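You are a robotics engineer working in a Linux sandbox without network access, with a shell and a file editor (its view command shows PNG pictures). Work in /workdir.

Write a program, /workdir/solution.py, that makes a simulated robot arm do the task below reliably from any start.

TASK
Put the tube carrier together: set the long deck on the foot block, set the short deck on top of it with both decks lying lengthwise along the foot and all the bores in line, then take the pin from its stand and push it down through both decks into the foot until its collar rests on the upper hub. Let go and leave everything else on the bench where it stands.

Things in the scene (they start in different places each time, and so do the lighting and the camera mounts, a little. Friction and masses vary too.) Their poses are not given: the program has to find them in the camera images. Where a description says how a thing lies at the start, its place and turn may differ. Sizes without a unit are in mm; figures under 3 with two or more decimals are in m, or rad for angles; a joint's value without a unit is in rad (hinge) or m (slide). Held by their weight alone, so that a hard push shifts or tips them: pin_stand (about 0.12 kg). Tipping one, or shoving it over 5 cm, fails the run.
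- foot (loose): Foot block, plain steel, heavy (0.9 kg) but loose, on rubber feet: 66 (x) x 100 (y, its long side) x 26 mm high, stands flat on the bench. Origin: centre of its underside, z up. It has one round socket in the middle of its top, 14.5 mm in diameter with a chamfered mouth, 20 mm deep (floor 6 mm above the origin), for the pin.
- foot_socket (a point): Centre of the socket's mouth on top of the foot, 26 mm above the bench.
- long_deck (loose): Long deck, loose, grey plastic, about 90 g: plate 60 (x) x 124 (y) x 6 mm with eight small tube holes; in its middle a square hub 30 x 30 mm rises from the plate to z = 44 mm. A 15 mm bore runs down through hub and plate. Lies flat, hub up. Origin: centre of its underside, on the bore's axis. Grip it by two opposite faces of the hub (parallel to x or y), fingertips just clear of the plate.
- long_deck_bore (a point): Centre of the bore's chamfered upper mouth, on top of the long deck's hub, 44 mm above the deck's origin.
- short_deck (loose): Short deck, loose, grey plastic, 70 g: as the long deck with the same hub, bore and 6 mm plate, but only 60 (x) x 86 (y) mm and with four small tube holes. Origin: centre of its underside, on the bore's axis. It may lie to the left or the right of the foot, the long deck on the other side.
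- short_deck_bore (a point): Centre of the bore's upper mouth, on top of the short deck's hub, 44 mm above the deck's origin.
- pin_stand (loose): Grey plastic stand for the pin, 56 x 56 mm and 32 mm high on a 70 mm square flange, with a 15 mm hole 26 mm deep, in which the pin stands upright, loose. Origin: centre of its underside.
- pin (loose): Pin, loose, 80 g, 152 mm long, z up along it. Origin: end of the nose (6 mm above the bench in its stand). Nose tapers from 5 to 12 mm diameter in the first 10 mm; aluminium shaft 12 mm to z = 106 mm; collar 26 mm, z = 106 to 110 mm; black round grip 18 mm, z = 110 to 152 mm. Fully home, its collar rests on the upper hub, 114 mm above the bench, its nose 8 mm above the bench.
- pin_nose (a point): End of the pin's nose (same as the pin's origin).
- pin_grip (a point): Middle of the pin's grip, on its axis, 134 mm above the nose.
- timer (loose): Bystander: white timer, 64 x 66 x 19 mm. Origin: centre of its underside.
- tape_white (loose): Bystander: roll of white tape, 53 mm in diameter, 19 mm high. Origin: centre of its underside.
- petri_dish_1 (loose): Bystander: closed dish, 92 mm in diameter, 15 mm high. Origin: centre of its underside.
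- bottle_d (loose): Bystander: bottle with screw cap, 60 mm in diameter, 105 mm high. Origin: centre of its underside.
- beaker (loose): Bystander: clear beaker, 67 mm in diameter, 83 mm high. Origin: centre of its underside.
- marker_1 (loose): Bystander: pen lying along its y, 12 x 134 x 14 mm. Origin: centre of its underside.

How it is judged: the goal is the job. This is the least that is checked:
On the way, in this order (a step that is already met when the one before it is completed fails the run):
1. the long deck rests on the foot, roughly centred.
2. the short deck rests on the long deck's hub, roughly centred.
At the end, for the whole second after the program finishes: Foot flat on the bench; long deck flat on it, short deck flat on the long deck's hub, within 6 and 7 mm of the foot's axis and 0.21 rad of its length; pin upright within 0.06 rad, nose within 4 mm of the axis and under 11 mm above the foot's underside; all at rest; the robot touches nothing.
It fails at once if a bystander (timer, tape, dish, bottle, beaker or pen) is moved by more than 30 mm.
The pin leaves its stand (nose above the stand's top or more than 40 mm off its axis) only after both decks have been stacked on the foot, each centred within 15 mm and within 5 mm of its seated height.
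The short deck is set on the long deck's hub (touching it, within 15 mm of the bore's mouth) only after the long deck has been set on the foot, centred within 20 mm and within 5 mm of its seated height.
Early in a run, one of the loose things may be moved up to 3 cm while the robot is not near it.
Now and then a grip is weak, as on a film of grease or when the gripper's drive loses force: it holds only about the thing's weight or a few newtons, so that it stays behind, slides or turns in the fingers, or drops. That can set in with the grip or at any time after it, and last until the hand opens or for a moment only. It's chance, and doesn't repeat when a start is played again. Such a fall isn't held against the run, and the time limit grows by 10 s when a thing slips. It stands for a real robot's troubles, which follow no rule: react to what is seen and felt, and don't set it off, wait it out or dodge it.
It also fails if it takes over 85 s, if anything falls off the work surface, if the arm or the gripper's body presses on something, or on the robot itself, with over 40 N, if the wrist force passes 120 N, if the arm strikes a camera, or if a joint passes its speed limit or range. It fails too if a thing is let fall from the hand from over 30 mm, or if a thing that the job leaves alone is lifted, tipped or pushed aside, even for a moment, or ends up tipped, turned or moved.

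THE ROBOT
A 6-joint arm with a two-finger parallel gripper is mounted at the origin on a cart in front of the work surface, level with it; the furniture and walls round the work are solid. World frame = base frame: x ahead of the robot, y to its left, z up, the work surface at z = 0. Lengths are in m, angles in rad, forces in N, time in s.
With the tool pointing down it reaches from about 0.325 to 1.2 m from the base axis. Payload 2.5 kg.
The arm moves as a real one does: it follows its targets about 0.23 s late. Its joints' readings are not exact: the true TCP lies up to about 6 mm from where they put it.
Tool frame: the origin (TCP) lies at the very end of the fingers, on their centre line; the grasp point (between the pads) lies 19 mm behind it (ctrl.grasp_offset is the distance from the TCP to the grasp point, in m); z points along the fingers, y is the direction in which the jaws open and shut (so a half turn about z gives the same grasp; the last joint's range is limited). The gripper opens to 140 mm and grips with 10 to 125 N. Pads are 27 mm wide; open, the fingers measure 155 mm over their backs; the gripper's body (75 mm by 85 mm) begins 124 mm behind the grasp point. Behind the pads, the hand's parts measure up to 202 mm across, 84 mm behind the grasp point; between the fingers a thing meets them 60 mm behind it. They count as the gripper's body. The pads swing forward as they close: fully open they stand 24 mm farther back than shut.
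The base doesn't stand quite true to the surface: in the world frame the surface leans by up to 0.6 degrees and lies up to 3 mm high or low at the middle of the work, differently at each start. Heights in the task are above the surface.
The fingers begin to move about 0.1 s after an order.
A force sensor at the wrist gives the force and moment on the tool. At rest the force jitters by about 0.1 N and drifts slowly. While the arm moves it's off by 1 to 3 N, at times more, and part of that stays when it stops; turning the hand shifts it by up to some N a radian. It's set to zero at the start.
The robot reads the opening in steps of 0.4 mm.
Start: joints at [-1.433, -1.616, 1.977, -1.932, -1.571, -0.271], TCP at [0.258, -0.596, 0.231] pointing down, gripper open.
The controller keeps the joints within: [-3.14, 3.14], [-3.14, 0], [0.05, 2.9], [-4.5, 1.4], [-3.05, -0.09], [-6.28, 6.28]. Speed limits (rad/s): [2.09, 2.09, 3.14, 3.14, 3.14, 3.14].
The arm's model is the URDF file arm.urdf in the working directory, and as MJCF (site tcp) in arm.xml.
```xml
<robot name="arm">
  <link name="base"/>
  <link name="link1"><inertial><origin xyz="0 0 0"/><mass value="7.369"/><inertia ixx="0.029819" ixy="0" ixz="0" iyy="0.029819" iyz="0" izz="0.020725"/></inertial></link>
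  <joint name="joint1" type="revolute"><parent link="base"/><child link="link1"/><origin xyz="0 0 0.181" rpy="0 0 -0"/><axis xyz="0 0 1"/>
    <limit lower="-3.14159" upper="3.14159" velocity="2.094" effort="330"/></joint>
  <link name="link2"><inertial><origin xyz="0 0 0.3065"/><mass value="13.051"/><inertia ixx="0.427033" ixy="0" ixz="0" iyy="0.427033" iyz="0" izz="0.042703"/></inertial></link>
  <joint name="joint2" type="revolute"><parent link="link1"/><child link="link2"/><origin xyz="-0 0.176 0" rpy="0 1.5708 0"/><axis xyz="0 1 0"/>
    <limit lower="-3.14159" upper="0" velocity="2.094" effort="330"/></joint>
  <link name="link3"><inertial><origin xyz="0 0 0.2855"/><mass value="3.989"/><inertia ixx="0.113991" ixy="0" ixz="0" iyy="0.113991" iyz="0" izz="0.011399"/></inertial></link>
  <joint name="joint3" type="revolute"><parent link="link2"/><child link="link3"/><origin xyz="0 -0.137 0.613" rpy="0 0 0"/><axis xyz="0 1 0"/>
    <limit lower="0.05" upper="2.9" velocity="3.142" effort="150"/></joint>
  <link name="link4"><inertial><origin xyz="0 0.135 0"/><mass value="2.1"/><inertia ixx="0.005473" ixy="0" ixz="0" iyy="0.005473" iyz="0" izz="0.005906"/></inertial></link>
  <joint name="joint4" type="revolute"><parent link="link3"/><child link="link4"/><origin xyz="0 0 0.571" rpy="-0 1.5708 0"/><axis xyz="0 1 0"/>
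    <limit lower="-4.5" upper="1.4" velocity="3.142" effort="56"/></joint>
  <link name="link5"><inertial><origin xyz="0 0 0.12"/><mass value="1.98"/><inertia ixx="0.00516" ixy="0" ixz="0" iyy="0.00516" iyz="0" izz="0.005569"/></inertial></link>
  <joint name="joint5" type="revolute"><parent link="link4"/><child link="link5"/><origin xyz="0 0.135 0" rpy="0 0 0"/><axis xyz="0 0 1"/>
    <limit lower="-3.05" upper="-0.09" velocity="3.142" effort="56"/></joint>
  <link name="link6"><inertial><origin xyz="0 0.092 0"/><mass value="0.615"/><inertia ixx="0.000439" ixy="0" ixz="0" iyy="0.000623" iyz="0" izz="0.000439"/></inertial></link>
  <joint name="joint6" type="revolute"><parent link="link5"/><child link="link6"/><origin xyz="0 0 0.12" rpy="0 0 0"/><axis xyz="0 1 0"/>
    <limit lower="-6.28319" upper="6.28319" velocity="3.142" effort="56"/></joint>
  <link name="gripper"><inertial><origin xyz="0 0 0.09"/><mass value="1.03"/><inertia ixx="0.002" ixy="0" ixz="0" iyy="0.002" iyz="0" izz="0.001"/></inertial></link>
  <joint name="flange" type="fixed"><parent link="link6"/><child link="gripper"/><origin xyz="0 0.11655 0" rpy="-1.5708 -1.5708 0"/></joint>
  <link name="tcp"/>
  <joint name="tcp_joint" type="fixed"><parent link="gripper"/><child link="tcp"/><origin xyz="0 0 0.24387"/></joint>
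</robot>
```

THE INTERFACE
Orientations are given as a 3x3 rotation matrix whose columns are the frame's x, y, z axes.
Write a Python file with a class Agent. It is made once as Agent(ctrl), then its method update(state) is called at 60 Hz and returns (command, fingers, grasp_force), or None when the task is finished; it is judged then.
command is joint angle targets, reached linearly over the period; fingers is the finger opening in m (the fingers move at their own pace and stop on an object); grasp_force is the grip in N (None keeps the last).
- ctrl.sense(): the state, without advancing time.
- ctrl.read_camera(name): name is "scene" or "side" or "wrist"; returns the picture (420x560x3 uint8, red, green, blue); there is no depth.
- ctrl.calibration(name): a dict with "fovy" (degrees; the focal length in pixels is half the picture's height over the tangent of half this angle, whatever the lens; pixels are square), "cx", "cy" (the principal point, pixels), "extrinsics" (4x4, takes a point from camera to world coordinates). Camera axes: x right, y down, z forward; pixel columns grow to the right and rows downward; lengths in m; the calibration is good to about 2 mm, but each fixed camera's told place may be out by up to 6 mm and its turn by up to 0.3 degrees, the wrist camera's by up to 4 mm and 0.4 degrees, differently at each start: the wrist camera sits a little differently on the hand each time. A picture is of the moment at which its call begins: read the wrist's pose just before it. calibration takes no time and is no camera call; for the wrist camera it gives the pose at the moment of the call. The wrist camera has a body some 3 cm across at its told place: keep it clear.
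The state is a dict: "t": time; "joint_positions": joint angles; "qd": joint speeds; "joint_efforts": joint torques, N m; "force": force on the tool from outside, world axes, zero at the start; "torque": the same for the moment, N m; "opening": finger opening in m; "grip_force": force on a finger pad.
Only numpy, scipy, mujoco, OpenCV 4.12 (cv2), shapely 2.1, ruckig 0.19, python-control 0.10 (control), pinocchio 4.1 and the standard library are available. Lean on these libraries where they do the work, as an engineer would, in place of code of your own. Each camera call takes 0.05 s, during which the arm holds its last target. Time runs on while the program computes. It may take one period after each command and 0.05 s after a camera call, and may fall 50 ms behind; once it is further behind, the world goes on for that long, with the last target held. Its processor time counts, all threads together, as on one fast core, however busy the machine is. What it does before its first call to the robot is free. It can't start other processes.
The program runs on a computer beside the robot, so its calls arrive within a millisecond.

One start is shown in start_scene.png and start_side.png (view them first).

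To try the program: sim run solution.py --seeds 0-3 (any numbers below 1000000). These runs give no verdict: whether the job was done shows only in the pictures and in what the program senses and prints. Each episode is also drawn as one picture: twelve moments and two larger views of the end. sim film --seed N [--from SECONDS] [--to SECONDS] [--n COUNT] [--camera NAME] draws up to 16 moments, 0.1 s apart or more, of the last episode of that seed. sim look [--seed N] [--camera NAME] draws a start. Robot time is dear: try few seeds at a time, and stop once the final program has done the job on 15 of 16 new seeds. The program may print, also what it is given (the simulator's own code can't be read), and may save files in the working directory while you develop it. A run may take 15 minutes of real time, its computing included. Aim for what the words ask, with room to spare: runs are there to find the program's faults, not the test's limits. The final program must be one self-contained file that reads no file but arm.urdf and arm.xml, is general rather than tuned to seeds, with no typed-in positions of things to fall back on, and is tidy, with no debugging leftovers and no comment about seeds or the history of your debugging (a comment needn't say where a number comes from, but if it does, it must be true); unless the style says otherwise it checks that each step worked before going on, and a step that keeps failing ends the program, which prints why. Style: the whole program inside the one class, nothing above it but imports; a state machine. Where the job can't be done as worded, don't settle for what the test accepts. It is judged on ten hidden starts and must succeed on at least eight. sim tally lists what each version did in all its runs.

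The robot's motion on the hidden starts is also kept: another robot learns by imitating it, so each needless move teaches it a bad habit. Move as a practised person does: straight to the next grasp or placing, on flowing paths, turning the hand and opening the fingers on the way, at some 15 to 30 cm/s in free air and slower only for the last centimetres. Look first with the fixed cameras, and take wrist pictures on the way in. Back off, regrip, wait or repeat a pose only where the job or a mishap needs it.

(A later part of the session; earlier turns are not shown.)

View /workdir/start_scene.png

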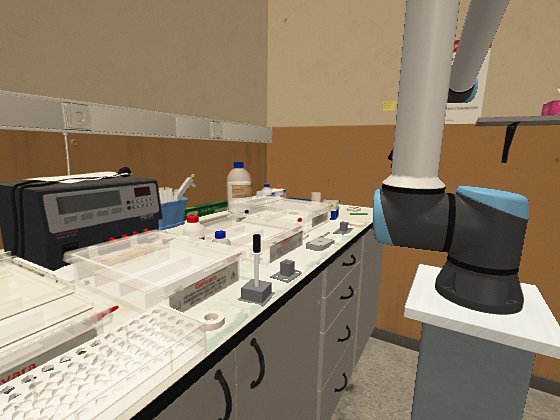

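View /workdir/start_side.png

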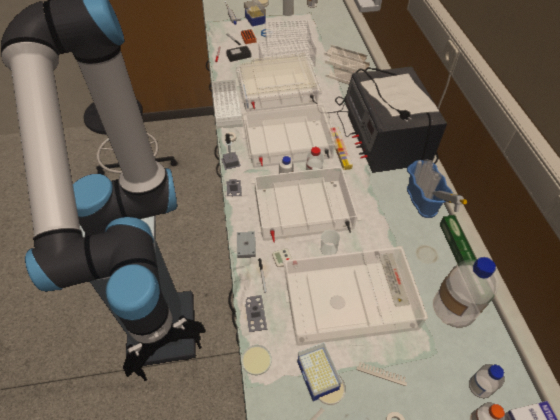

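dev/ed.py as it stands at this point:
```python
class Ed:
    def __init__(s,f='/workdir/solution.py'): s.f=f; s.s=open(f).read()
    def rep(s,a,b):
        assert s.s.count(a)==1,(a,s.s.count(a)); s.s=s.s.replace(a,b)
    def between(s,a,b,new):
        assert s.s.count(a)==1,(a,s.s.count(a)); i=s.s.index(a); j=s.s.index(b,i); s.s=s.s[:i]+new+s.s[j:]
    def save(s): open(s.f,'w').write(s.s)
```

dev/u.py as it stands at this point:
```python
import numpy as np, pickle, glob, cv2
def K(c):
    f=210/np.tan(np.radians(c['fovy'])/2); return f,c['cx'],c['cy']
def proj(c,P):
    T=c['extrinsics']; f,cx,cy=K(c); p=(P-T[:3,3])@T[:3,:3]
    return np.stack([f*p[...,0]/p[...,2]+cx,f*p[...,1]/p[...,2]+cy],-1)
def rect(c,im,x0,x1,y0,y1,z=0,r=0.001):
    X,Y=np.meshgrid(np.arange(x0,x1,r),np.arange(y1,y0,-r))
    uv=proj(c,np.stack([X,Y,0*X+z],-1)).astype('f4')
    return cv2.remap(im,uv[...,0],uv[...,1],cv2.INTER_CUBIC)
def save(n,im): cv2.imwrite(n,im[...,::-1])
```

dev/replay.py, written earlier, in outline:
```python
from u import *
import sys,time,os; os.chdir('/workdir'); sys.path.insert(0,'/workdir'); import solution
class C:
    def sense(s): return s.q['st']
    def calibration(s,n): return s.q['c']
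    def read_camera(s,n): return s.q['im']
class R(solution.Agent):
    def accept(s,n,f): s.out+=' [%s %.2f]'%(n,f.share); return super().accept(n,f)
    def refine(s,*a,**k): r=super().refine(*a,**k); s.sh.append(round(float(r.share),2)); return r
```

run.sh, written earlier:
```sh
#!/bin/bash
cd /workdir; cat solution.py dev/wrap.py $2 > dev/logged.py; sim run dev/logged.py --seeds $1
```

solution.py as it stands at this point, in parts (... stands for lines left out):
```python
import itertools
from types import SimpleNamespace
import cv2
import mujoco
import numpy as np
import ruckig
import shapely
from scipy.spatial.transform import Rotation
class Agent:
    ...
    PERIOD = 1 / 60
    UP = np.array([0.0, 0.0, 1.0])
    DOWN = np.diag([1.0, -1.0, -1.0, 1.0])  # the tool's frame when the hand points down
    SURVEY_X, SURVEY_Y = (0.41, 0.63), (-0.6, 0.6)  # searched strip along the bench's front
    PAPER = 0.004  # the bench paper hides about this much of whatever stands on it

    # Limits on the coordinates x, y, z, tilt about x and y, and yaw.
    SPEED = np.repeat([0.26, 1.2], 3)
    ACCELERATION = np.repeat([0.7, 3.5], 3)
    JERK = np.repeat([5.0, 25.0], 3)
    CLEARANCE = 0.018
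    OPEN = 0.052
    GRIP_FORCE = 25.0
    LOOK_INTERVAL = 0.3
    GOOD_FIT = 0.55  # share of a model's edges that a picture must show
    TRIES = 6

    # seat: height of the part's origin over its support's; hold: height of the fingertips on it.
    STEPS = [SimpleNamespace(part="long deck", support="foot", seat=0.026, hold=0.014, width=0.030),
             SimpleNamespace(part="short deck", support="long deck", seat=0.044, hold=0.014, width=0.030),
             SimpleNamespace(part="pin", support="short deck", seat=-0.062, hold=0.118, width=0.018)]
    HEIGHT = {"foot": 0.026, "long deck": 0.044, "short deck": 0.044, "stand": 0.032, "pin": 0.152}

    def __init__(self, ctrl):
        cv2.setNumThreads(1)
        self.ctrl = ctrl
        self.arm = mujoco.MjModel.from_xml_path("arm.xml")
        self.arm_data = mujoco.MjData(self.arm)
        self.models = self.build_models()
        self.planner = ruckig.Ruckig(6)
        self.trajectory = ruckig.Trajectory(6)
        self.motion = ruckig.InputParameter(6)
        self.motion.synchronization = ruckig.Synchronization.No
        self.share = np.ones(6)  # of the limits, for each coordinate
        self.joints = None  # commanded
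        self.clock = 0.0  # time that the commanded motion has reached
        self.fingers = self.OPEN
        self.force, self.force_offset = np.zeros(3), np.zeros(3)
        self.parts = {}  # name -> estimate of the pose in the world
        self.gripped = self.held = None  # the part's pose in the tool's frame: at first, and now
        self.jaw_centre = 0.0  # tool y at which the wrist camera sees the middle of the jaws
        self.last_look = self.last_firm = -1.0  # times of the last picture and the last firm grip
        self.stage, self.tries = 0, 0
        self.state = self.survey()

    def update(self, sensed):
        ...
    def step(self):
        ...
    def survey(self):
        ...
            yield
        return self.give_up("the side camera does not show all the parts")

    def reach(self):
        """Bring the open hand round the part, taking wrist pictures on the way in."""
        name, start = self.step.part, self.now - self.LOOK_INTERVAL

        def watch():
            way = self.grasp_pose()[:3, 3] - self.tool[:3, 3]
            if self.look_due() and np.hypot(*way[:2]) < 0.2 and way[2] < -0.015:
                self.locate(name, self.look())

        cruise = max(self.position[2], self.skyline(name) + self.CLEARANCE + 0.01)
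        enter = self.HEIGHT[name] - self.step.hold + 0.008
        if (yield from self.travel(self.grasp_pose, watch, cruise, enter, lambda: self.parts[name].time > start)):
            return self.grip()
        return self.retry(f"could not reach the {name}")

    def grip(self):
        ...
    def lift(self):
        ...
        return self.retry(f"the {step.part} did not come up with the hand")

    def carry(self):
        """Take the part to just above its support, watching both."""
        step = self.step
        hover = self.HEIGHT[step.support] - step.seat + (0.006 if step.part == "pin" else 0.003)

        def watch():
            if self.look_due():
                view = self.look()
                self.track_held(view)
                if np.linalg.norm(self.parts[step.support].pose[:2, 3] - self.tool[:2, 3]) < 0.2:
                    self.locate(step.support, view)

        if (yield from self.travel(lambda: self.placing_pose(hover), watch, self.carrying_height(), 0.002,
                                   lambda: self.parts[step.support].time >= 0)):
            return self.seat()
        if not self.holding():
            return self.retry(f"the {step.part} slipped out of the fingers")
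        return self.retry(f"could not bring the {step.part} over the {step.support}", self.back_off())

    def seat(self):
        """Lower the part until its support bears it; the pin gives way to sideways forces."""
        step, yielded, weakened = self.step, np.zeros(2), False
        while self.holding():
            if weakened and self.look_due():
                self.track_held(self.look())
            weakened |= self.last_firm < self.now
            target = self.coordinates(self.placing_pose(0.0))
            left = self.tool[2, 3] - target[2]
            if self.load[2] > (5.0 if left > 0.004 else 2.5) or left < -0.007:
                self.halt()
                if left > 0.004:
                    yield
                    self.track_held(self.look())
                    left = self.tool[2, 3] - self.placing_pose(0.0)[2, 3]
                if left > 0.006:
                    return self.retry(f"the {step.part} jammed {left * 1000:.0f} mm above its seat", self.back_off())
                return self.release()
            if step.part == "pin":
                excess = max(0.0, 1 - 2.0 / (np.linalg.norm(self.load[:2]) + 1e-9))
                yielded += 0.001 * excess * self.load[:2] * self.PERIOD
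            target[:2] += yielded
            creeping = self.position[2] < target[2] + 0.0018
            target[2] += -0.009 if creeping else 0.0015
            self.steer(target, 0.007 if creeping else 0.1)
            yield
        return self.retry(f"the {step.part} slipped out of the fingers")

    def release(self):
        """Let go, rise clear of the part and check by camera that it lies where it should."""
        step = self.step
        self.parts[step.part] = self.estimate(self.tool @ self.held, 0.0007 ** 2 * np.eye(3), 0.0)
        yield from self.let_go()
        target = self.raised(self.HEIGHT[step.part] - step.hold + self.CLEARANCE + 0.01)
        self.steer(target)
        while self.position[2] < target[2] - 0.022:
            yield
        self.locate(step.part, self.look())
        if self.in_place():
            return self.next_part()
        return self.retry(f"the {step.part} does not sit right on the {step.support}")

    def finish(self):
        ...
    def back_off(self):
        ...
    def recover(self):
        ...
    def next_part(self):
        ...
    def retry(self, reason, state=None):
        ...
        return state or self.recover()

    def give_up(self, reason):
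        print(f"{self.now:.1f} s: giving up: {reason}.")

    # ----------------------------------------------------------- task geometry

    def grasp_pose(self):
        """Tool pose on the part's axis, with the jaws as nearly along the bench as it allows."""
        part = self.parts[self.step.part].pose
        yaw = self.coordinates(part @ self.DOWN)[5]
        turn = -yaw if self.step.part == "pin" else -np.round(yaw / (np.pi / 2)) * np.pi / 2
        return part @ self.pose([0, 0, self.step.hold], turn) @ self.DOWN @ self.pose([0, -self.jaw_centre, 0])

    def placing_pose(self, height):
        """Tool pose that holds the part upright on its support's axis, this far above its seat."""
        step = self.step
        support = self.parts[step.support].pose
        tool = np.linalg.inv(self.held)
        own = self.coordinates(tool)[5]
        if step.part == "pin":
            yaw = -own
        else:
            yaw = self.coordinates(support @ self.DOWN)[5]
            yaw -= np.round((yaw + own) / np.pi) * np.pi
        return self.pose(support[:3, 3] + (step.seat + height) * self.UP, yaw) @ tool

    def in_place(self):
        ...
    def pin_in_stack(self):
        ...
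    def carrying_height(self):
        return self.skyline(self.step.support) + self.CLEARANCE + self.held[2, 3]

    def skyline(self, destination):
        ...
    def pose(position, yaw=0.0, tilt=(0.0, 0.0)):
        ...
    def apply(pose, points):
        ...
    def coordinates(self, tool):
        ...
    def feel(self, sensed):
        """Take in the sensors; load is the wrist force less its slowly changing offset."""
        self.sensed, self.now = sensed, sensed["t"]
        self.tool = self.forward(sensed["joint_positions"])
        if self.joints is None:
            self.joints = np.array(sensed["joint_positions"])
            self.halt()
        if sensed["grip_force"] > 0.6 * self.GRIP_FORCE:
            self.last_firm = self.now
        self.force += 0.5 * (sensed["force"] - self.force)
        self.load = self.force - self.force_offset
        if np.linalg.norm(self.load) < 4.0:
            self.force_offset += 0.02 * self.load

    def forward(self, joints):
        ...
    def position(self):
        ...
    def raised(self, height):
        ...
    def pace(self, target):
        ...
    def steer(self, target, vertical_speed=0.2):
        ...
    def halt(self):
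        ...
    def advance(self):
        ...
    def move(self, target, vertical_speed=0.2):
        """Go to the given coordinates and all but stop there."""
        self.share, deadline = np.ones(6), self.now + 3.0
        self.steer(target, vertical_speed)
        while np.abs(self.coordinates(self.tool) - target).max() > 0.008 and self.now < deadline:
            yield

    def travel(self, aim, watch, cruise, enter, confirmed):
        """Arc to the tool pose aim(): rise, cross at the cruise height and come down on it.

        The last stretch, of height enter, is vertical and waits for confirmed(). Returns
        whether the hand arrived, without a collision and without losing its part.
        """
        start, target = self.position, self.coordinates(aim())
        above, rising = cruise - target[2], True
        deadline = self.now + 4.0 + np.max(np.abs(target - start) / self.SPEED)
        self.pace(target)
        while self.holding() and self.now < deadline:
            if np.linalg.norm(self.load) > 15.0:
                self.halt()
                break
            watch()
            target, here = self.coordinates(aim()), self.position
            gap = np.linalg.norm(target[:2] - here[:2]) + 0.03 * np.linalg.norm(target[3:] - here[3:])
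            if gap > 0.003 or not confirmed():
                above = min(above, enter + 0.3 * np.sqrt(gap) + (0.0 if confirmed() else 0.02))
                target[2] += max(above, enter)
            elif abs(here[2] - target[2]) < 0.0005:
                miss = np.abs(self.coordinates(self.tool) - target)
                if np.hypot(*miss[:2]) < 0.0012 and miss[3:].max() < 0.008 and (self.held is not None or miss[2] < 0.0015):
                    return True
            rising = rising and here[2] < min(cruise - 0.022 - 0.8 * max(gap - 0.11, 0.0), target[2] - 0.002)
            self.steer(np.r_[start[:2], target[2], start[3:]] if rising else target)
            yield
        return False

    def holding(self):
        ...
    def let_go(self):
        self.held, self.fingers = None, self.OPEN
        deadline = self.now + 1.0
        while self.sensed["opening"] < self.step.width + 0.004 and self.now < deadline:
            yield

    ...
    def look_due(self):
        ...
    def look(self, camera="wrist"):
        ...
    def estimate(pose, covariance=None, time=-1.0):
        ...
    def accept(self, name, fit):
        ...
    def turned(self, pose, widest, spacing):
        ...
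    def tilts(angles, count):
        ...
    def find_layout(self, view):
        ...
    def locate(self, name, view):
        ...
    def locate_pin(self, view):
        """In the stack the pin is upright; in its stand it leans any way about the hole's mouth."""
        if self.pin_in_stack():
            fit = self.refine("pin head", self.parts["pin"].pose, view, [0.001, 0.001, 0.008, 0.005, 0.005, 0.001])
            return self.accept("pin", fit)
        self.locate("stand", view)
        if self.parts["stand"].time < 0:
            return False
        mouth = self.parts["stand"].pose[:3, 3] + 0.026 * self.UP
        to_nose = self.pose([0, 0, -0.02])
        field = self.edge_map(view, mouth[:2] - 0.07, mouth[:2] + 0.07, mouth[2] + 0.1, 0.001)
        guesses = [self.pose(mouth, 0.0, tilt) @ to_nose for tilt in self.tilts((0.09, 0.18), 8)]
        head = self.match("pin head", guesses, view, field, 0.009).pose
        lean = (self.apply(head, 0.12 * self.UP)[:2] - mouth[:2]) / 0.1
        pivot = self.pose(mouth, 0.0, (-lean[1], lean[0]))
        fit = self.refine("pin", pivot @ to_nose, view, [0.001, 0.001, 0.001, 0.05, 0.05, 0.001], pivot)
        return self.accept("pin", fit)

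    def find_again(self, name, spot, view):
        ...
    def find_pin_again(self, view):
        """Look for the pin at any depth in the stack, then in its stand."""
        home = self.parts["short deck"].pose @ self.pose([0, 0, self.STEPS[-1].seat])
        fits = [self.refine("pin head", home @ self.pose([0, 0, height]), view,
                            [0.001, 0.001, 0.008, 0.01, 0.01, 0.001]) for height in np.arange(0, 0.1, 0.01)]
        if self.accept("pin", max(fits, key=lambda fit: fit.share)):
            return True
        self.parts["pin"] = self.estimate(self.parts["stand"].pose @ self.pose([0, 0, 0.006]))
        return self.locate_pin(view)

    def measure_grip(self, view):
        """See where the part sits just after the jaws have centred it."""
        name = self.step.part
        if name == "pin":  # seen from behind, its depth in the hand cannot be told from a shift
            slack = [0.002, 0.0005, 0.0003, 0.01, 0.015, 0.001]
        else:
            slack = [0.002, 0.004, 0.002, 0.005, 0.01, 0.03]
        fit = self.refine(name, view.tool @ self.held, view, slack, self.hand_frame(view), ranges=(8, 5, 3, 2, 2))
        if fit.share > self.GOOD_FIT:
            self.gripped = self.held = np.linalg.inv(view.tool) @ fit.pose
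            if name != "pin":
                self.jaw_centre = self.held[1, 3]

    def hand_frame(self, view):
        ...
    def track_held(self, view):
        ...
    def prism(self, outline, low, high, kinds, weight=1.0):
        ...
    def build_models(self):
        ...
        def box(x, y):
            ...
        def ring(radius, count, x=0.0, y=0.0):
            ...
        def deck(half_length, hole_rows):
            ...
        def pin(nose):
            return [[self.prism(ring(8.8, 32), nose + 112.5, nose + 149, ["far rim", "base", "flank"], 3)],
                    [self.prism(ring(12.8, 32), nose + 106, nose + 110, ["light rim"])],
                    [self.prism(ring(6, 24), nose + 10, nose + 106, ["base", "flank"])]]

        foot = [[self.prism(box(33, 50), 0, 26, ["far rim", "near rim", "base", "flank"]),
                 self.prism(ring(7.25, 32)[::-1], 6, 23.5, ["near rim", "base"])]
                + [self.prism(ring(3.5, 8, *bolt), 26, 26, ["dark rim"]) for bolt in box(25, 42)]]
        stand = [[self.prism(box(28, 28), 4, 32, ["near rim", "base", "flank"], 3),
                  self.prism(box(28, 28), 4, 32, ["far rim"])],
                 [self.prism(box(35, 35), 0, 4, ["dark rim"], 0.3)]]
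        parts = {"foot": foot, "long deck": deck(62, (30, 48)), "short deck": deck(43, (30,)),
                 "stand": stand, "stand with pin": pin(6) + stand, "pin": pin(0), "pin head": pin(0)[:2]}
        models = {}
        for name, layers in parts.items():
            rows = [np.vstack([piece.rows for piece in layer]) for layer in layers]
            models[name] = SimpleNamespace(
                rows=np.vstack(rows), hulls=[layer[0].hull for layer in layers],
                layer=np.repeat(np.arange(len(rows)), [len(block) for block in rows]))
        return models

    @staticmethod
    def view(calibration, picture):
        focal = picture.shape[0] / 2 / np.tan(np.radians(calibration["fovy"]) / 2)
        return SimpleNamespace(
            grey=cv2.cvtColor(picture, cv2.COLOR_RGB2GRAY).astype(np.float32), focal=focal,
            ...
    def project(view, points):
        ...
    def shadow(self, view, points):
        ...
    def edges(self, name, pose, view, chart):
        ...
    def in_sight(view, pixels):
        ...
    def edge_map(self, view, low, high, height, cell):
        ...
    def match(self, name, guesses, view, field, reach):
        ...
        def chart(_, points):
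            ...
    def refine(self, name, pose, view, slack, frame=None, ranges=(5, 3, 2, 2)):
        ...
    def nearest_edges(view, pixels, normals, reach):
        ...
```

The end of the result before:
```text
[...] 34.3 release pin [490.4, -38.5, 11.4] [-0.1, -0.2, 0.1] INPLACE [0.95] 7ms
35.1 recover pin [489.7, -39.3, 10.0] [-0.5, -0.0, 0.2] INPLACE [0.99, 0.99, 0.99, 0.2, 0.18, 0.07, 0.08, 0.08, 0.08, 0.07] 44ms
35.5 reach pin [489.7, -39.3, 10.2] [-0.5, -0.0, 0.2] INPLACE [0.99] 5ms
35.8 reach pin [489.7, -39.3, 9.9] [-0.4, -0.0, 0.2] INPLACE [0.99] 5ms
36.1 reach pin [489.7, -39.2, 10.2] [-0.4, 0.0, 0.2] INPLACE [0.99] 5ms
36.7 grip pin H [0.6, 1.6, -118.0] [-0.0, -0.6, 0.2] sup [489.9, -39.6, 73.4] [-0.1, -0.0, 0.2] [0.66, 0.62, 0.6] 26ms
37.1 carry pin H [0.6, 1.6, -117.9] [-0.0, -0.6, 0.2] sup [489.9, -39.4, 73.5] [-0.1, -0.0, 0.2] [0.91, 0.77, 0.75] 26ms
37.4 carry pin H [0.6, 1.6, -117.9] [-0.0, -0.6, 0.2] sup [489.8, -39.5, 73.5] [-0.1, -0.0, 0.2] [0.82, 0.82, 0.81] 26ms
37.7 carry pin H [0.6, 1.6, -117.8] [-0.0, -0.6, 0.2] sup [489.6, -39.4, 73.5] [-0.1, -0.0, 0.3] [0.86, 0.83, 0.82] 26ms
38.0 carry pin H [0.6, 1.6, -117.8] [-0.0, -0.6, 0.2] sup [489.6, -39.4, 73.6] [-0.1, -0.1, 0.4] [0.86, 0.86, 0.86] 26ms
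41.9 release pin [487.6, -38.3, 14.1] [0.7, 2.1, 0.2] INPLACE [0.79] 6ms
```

```bash
cd /workdir/dev; python - <<'E'
from ed import Ed
e=Ed()
e.rep("0.007 if creeping else 0.1)","0.007 if creeping else 0.075)")
e.save()
E
cat drop.py > d2.py; cat >> d2.py <<'E'
    def update(s, st):
        r=super().update(st)
        if r is None: return r
        if s.held is None: s.boost=False
        elif s.last_firm<s.now: s.boost=True
        return r[0],r[1],(60 if s.boost else r[2])
PLAN=lambda k:(2,[.36,.27,.18,.1][k%4])
E
cd ..; rm data/run_*; dev/run.sh 10-13 dev/d2.py
```

```text
seed 10: ran (23.29 s, 0.44 s of it while the program computed)
  peaks (forces smoothed over 0.04 s; joint_speed as a share of its limit): {'wrist_N': 19.72, 'joint_speed': 0.43}
  printed:
    drop plan (2, 0.36)
    tag 3836
    dropping at 17.4, 0.358 from the foot
    17.8 s: the pin slipped out of the fingers; trying again.
    21.8 s: giving up: the pin is not to be found where the hand can take it.
    reach@0.0 grip@3.3 lift@3.5 carry@3.9 seat@5.7 [left -0.2] release@6.4 [off 0.1 -0.1 -0.2 yaw -0.00] reach@6.9 grip@9.3 lift@9.5 carry@9.9 seat@11.5 [left 0.6] release@12.1 [off 0.2 -0.0 0.6 yaw 0.00] reach@12.7 grip@15.8 lift@16.1 carry@16.6 recover@17.8 None@21.8
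    min grip [25, 25, 0] max side load in pin seat 0.0
seed 11: ran (24.77 s, 0.35 s of it while the program computed)
  peaks (forces smoothed over 0.04 s; joint_speed as a share of its limit): {'wrist_N': 17.06, 'joint_speed': 0.31}
  printed:
    drop plan (2, 0.18)
    tag 68626
    dropping at 19.1, 0.180 from the foot
    19.4 s: the pin slipped out of the fingers; trying again.
    23.4 s: giving up: the pin is not to be found where the hand can take it.
    reach@0.0 grip@5.0 lift@5.2 carry@5.6 seat@7.4 [left -0.7] release@8.2 [off 0.2 0.0 -0.4 yaw 0.00] reach@8.7 grip@10.8 lift@11.0 carry@11.4 seat@12.9 [left 0.6] release@13.5 [off 0.1 -0.0 0.8 yaw 0.00] reach@14.1 grip@17.0 lift@17.2 carry@17.7 recover@19.4 None@23.4
    min grip [25, 25, 0] max side load in pin seat 0.0
seed 12: ran (24.93 s, 0.35 s of it while the program computed)
  peaks (forces smoothed over 0.04 s; joint_speed as a share of its limit): {'wrist_N': 15.53, 'joint_speed': 0.32}
  printed:
    drop plan (2, 0.27)
    tag 9729
    dropping at 19.8, 0.269 from the foot
    20.2 s: the pin slipped out of the fingers; trying again.
    23.6 s: giving up: the pin is not to be found where the hand can take it.
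    reach@0.0 grip@4.7 lift@4.9 carry@5.3 seat@7.0 [left 0.5] release@7.6 [off 0.1 0.0 0.7 yaw -0.00] reach@8.2 grip@10.6 lift@10.8 carry@11.2 seat@13.2 [left -0.3] release@13.9 [off 0.2 -0.0 -0.1 yaw -0.00] reach@14.5 grip@17.7 lift@18.0 carry@18.5 recover@20.2 None@23.6
    min grip [24, 25, 0] max side load in pin seat 0.0
seed 13: ran (24.11 s, 0.36 s of it while the program computed)
  peaks (forces smoothed over 0.04 s; joint_speed as a share of its limit): {'wrist_N': 23.67, 'joint_speed': 0.32}
  printed:
    drop plan (2, 0.36)
    tag 21140
    dropping at 18.4, 0.357 from the foot
    18.7 s: the pin slipped out of the fingers; trying again.
    22.7 s: giving up: the pin is not to be found where the hand can take it.
    reach@0.0 grip@4.4 lift@4.6 carry@5.0 seat@6.7 [left -0.6] release@7.4 [off 0.1 -0.1 -0.5 yaw 0.00] reach@8.0 grip@10.3 lift@10.5 carry@10.9 seat@12.6 [left 1.6] release@13.1 [off 0.2 -0.2 1.6 yaw -0.00] reach@13.6 grip@16.7 lift@17.0 carry@17.5 recover@18.7 None@22.7
    min grip [25, 25, 0] max side load in pin seat 0.0
seed 10 drawn, picture: /workdir/pics/film_32_10.png
seed 11 drawn, picture: /workdir/pics/film_32_11.png
seed 12 drawn, picture: /workdir/pics/film_32_12.png
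seed 13 drawn, picture: /workdir/pics/film_32_13.png
4 run
```

```bash
cd /workdir; python - <<'E'
import sys; sys.path.insert(0,'dev')
from u import *
o=[]
for tag in ('3836','68626','9729','21140'):
    log,pics=pickle.load(open('data/run_%s.pkl'%tag,'rb')); o.append(np.hstack([q['im'][60:360] for q in pics[-4:]]))
save('/tmp/a.png',np.vstack(o))
E
sim tally | tail -2
```

View /tmp/a.png

```text
version 8, dev/logged.py: 4 runs, on seeds 10-13; peak wrist force 24 N, highest fall 112 mm, largest shift of a thing to be left alone 0 mm
The program as it stands hasn't run.
```

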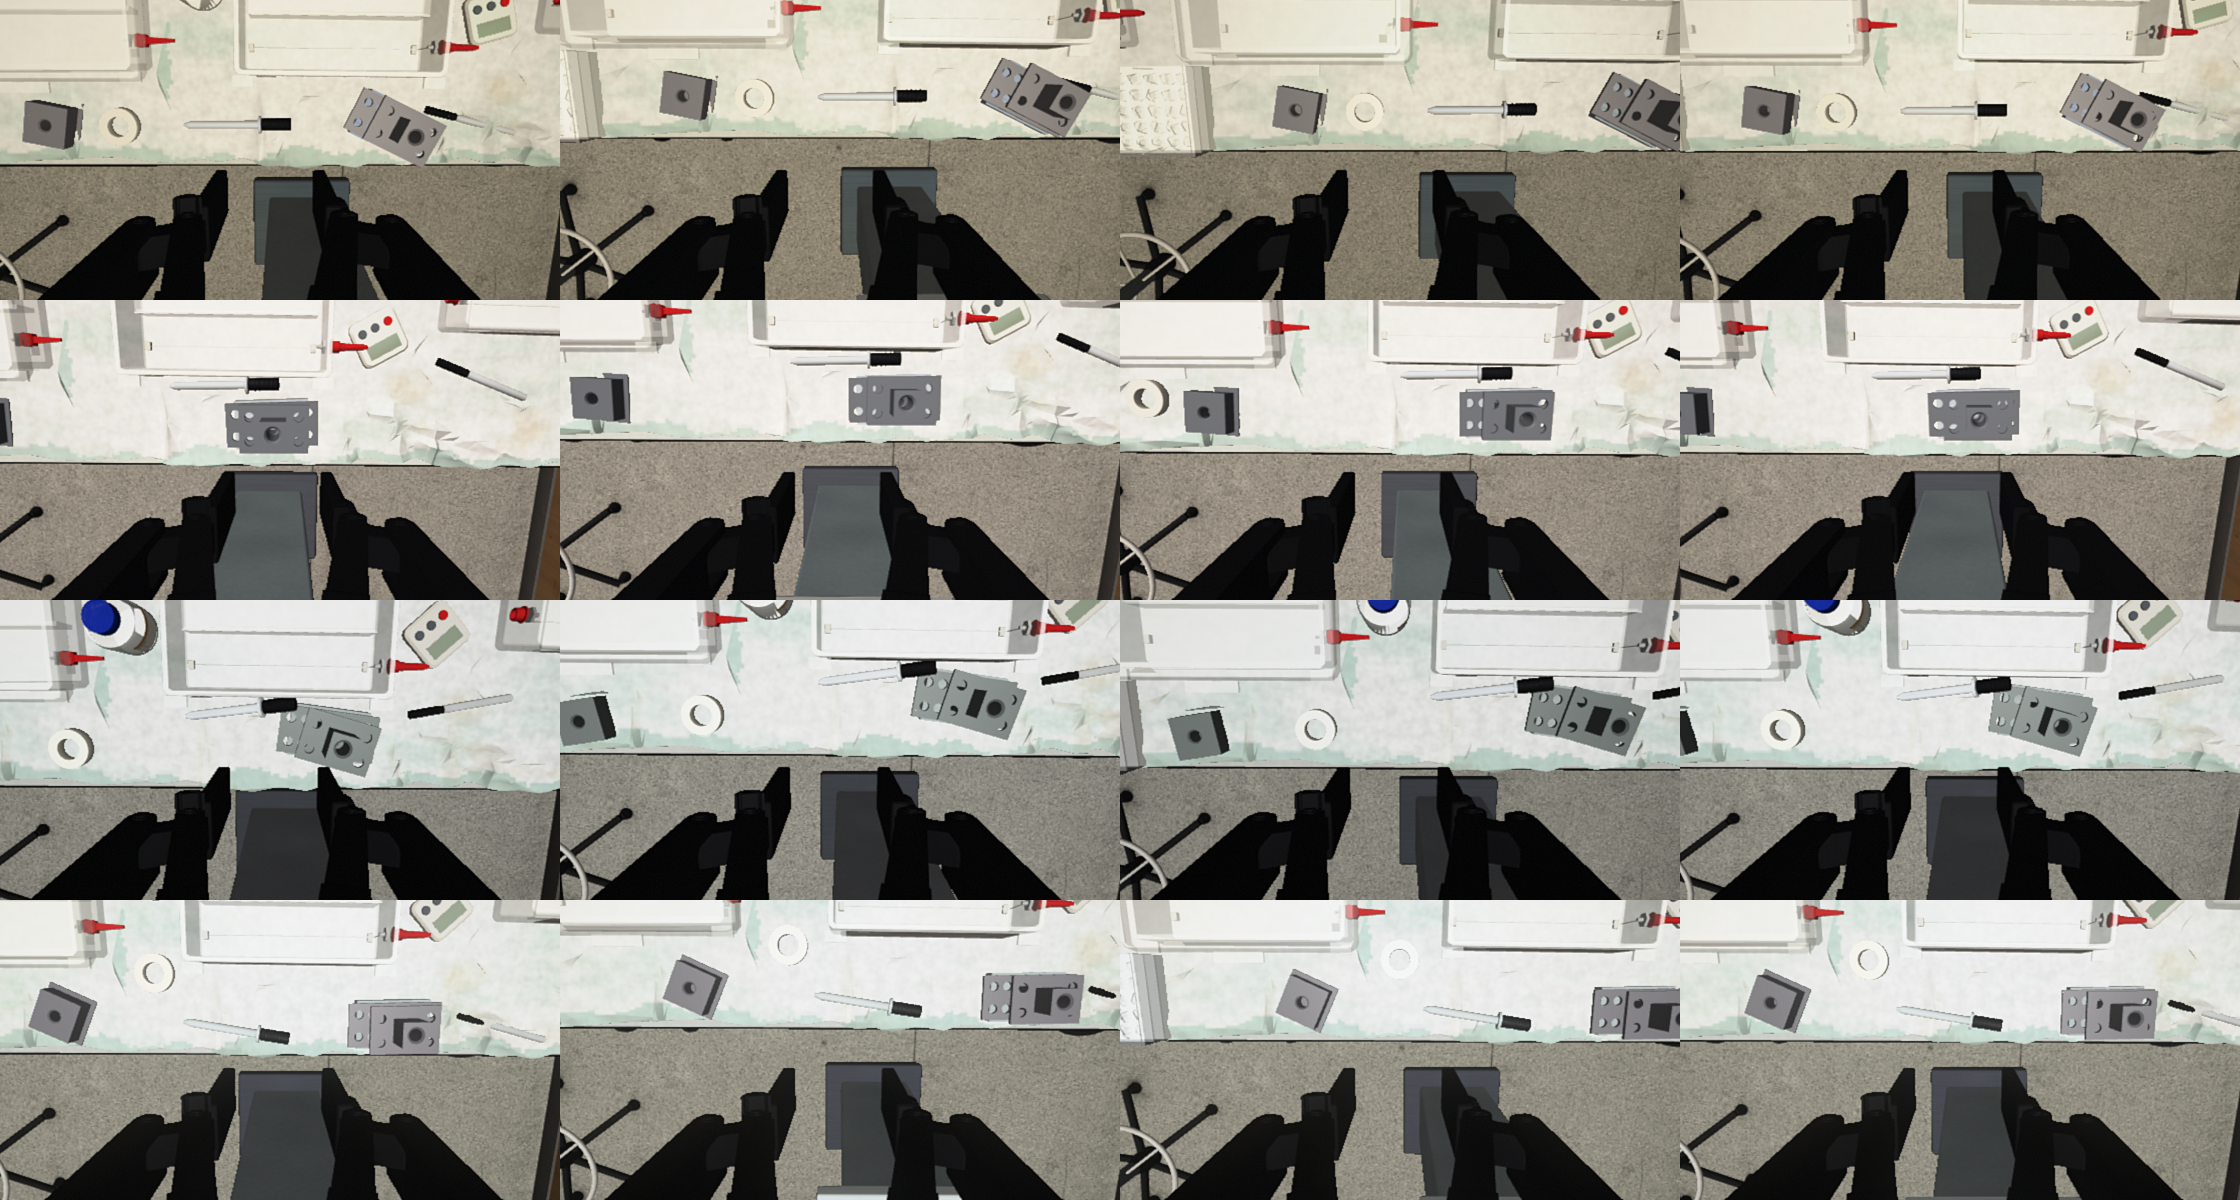

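```bash
cd /workdir/dev; cp ../solution.py before_lying.py; python - <<'E'
from ed import Ed
e=Ed()
e.rep('''    HEIGHT = {"foot": 0.026, "long deck": 0.044, "short deck": 0.044, "stand": 0.032, "pin": 0.152}
''','''    HEIGHT = {"foot": 0.026, "long deck": 0.044, "short deck": 0.044, "stand": 0.032, "pin": 0.152,
              "fallen pin": 0.026}
''')
e.rep("    OPEN = 0.052\n","    JAW_ROOM = 0.022  # how much wider than a part the fingers open\n")
e.rep('''        self.models = self.build_models()
''','''        # The pin lying on collar and nose, seen from the bench under its grip, with x to the nose.
        self.lying = self.pose([0, 0, 0.0146], 0.0, (0.0, 0.07 - np.pi / 2)) @ self.pose([0, 0, -0.131])
        self.models = self.build_models()
''')
e.rep("        self.fingers = self.OPEN\n","        self.fingers = self.STEPS[0].width + self.JAW_ROOM\n")
e.rep("self.held, self.fingers = None, self.OPEN","self.held, self.fingers = None, self.step.width + self.JAW_ROOM")
e.rep('''        name, start = self.step.part, self.now - self.LOOK_INTERVAL
''','''        name, start = self.step.part, self.now - self.LOOK_INTERVAL
        sink = 0.07 if "fallen pin" in self.parts else 0.2
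''')
e.rep('''        def watch():
            way = self.grasp_pose()[:3, 3] - self.tool[:3, 3]
''','''        def watch():
            way = self.grasp_pose()[:3, 3] - self.tool[:3, 3]
            if self.position[2] > self.skyline(name) or np.hypot(*way[:2]) < 0.005:
                self.fingers = self.step.width + self.JAW_ROOM
''') if False else None
e.rep('''        if (yield from self.travel(self.grasp_pose, watch, cruise, enter, lambda: self.parts[name].time > start)):''',
'''        if (yield from self.travel(self.grasp_pose, watch, cruise, enter, lambda: self.parts[name].time > start, sink)):''')
e.rep("def travel(self, aim, watch, cruise, enter, confirmed):","def travel(self, aim, watch, cruise, enter, confirmed, vertical_speed=0.2):")
e.rep("4.0 + np.max(np.abs(target - start) / self.SPEED)","4.0 + np.linalg.norm(target[:3] - start[:3]) / vertical_speed")
e.rep("if rising else target)","if rising else target, vertical_speed)")
e.rep('''        step = self.step
        hover''','''        step = self.step
        self.parts.pop("fallen pin", None)
        hover''')
e.between('''    def grasp_pose''','''    def placing_pose''','''    def grasp_pose(self):
        """Tool pose on the part's axis, with the jaws as nearly along the bench as it allows.

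        A fallen pin is taken with the hand leaning back, so that less tilt stands it upright.
        """
        jaws = self.DOWN @ self.pose([0, -self.jaw_centre, 0])
        if "fallen pin" in self.parts:
            return self.parts["fallen pin"].pose @ self.pose([0.002, 0, 0.0105], 0.0, (0.0, -0.4)) @ jaws
        part = self.parts[self.step.part].pose
        yaw = self.coordinates(part @ self.DOWN)[5]
        turn = -yaw if self.step.part == "pin" else -np.round(yaw / (np.pi / 2)) * np.pi / 2
        return part @ self.pose([0, 0, self.step.hold], turn) @ jaws

''')
e.rep('''        if step.part == "pin":
            yaw = -own
''','''        if step.part == "pin":  # a tilted hand leans along the bench, where there is room
            yaw = (0.0 if tool[2, 2] < -0.8 else np.copysign(np.pi / 2, self.position[5])) - own
''')
e.rep("+ self.CLEARANCE + self.held[2, 3]","+ self.CLEARANCE + np.linalg.inv(self.held)[2, 3]")
e.rep('''        if np.linalg.norm(self.load) < 4.0:
            self.force_offset += 0.02 * self.load
''','''        self.force_offset += 0.02 * np.clip(self.load, -4.0, 4.0)
''')
e.rep('''        """In the stack the pin is upright; in its stand it leans any way about the hole's mouth."""
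''','''        """In the stack the pin is upright; in its stand it leans any way about the hole's mouth."""
        if "fallen pin" in self.parts:
            seen, fallen = self.locate("fallen pin", view), self.parts["fallen pin"]
            self.parts["pin"] = self.estimate(fallen.pose @ self.lying, time=fallen.time)
            return seen
''')
e.between('''        """Look for the pin at any depth''','''    def measure_grip''','''        """Look for the pin at any depth in the stack, in its stand, and lying on the bench."""
        self.parts.pop("fallen pin", None)
        home = self.parts["short deck"].pose @ self.pose([0, 0, self.STEPS[-1].seat])
        fits = [self.refine("pin head", home @ self.pose([0, 0, height]), view,
                            [0.001, 0.001, 0.008, 0.01, 0.01, 0.001]) for height in np.arange(0, 0.1, 0.01)]
        best = max(fits, key=lambda fit: fit.share)
        if best.share > 0.7 and self.accept("pin", best):
            return True
        self.parts["pin"] = self.estimate(self.parts["stand"].pose @ self.pose([0, 0, 0.006]))
        if self.locate_pin(view):
            return True
        below = np.r_[view.tool[:2, 3], self.parts["foot"].pose[2, 3]]
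        field = self.edge_map(view, below[:2] - [0.25, 0.35], below[:2] + [0.25, 0.35], below[2] + 0.012, 0.002)
        found = self.match("fallen pin", self.turned(self.pose(below), 180, 4), view, field, [0.1, 0.2])
        fit = self.refine("fallen pin", found.pose, view, [0.01, 0.01, 0.003, 0.002, 0.002, 0.1])
        plate = self.apply(self.parts["long deck"].pose, self.models["long deck"].hulls[1])[:, :2]
        room = shapely.MultiPoint(plate).convex_hull.distance(shapely.Point(fit.pose[:2, 3]))
        if fit.share < 0.7 or room < 0.035:
            return False
        self.parts["fallen pin"] = self.estimate(fit.pose, fit.covariance, self.last_look)
        return self.locate_pin(view)

''')
e.rep('''                layer=np.repeat(np.arange(len(rows)), [len(block) for block in rows]))
''','''                layer=np.repeat(np.arange(len(rows)), [len(block) for block in rows]))
        rows = np.vstack([self.prism(ring(8.8, 16), 110.5, 151, ["near rim", "base"]).rows,
                          self.prism(ring(8.8, 32), 110.5, 151, ["flank"], 3).rows,
                          self.prism(ring(6, 24), 10, 104, ["flank"]).rows])
        rows[:, :15] = (rows[:, :15].reshape(-1, 5, 3) @ self.lying[:3, :3].T).reshape(-1, 15)
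        rows[:, :3] += self.lying[:3, 3]
        models["fallen pin"] = SimpleNamespace(rows=rows, hulls=[], layer=np.zeros(len(rows)))
''')
e.save()
E
cd ..; cat > dev/t5.py <<'E'
import sys; sys.argv=sys.argv[:1]
from replay import *
o=[]
for tag in ('3836','68626','9729','21140'):
    log,pics=pickle.load(open('data/run_%s.pkl'%tag,'rb')); c=C(); A=R(c); A.stage=2; r=[]
    for q in pics[-4:]:
        c.q=q; A.parts=dict(q['parts']); A.sh=[]; A.out=''; v=A.look(); t=time.process_time(); ok=A.find_pin_again(v)
        print(tag,ok,max(A.sh[:10]),A.sh[10:],fmt(A,A.parts['fallen pin'].pose) if ok else '','foot z %.1f'%(A.parts['foot'].pose[2,3]*1e3),'%.2f'%(time.process_time()-t))
    if ok: print(np.round(A.parts['pin'].pose,3)); g=A.grasp_pose(); print(np.round(A.coordinates(g),3)); A.held=np.linalg.inv(g)@A.parts['pin'].pose; A.motion.current_position=A.coordinates(g); print(np.round(A.coordinates(A.placing_pose(0)),3))
E
OMP_NUM_THREADS=1 python dev/t5.py
```

```text
3836 True 0.48 [0.92, 0.9, 0.09, 0.97, 0.99, 0.93] [482.9, 88.5, 3.7] [-0.0, -0.0, 91.1] foot z 3.6 0.36
3836 True 0.35 [0.9, 0.9, 0.08, 0.94, 0.94, 0.94] [482.8, 89.7, 3.7] [-0.0, -0.0, 90.8] foot z 3.6 0.26
3836 True 0.0 [0.93, 0.93, 0.24, 0.99, 0.99, 0.99] [483.3, 90.0, 3.3] [0.0, 0.0, 91.2] foot z 3.6 0.21
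3836 True 0.37 [0.93, 0.93, 0.08, 1.0, 1.0, 1.0] [482.7, 89.3, 3.7] [-0.0, -0.0, 90.9] foot z 3.6 0.23
[[-0.001 -1.     0.016  0.481]
 [ 0.07  -0.016 -0.997  0.22 ]
 [ 0.998 -0.     0.07   0.009]
 [ 0.     0.     0.     1.   ]]
[0.483 0.091 0.014 0.4   0.006 1.586]
[ 0.482 -0.076  0.14  -1.101  0.     1.571]
68626 False 0.22 [0.99, 0.0, 0.0, 0.91]  foot z -1.3 0.30
68626 False 0.46 [0.9, 0.91, 0.14, 0.93]  foot z -1.3 0.21
68626 False 0.39 [0.94, 0.94, 0.33, 0.94]  foot z -1.3 0.22
68626 False 0.43 [0.99, 1.0, 0.0, 0.88]  foot z -1.3 0.20
9729 False 0.52 [0.23, 0.0, 0.0, 0.48]  foot z 5.4 0.25
9729 False 0.34 [0.9, 0.9, 0.21, 0.9]  foot z 5.4 0.22
9729 False 0.17 [0.82, 0.82, 0.38, 0.88]  foot z 5.4 0.17
9729 False 0.33 [0.65, 0.84, 0.0, 0.44]  foot z 5.4 0.24
21140 True 0.29 [0.99, 0.99, 0.33, 0.97, 0.95, 0.97] [453.3, 23.9, 6.3] [0.0, -0.0, 81.4] foot z 6.1 0.28
21140 True 0.33 [1.0, 1.0, 0.25, 1.0, 1.0, 1.0] [453.1, 24.4, 6.1] [0.0, 0.0, 81.4] foot z 6.1 0.26
21140 True 0.0 [0.99, 0.99, 0.42, 1.0, 1.0, 1.0] [452.8, 24.5, 5.6] [0.0, -0.0, 81.3] foot z 6.1 0.21
21140 True 0.4 [1.0, 1.0, 0.25, 0.99, 0.99, 0.99] [453.2, 24.0, 6.2] [0.0, 0.0, 81.4] foot z 6.1 0.26
[[ 0.01  -0.989 -0.149  0.473]
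 [ 0.069  0.15  -0.986  0.153]
 [ 0.998  0.     0.07   0.012]
 [ 0.     0.     0.     1.   ]]
[ 0.454  0.026  0.017  0.396 -0.06   1.421]
[ 0.471 -0.143  0.143 -1.101  0.     1.571]
```

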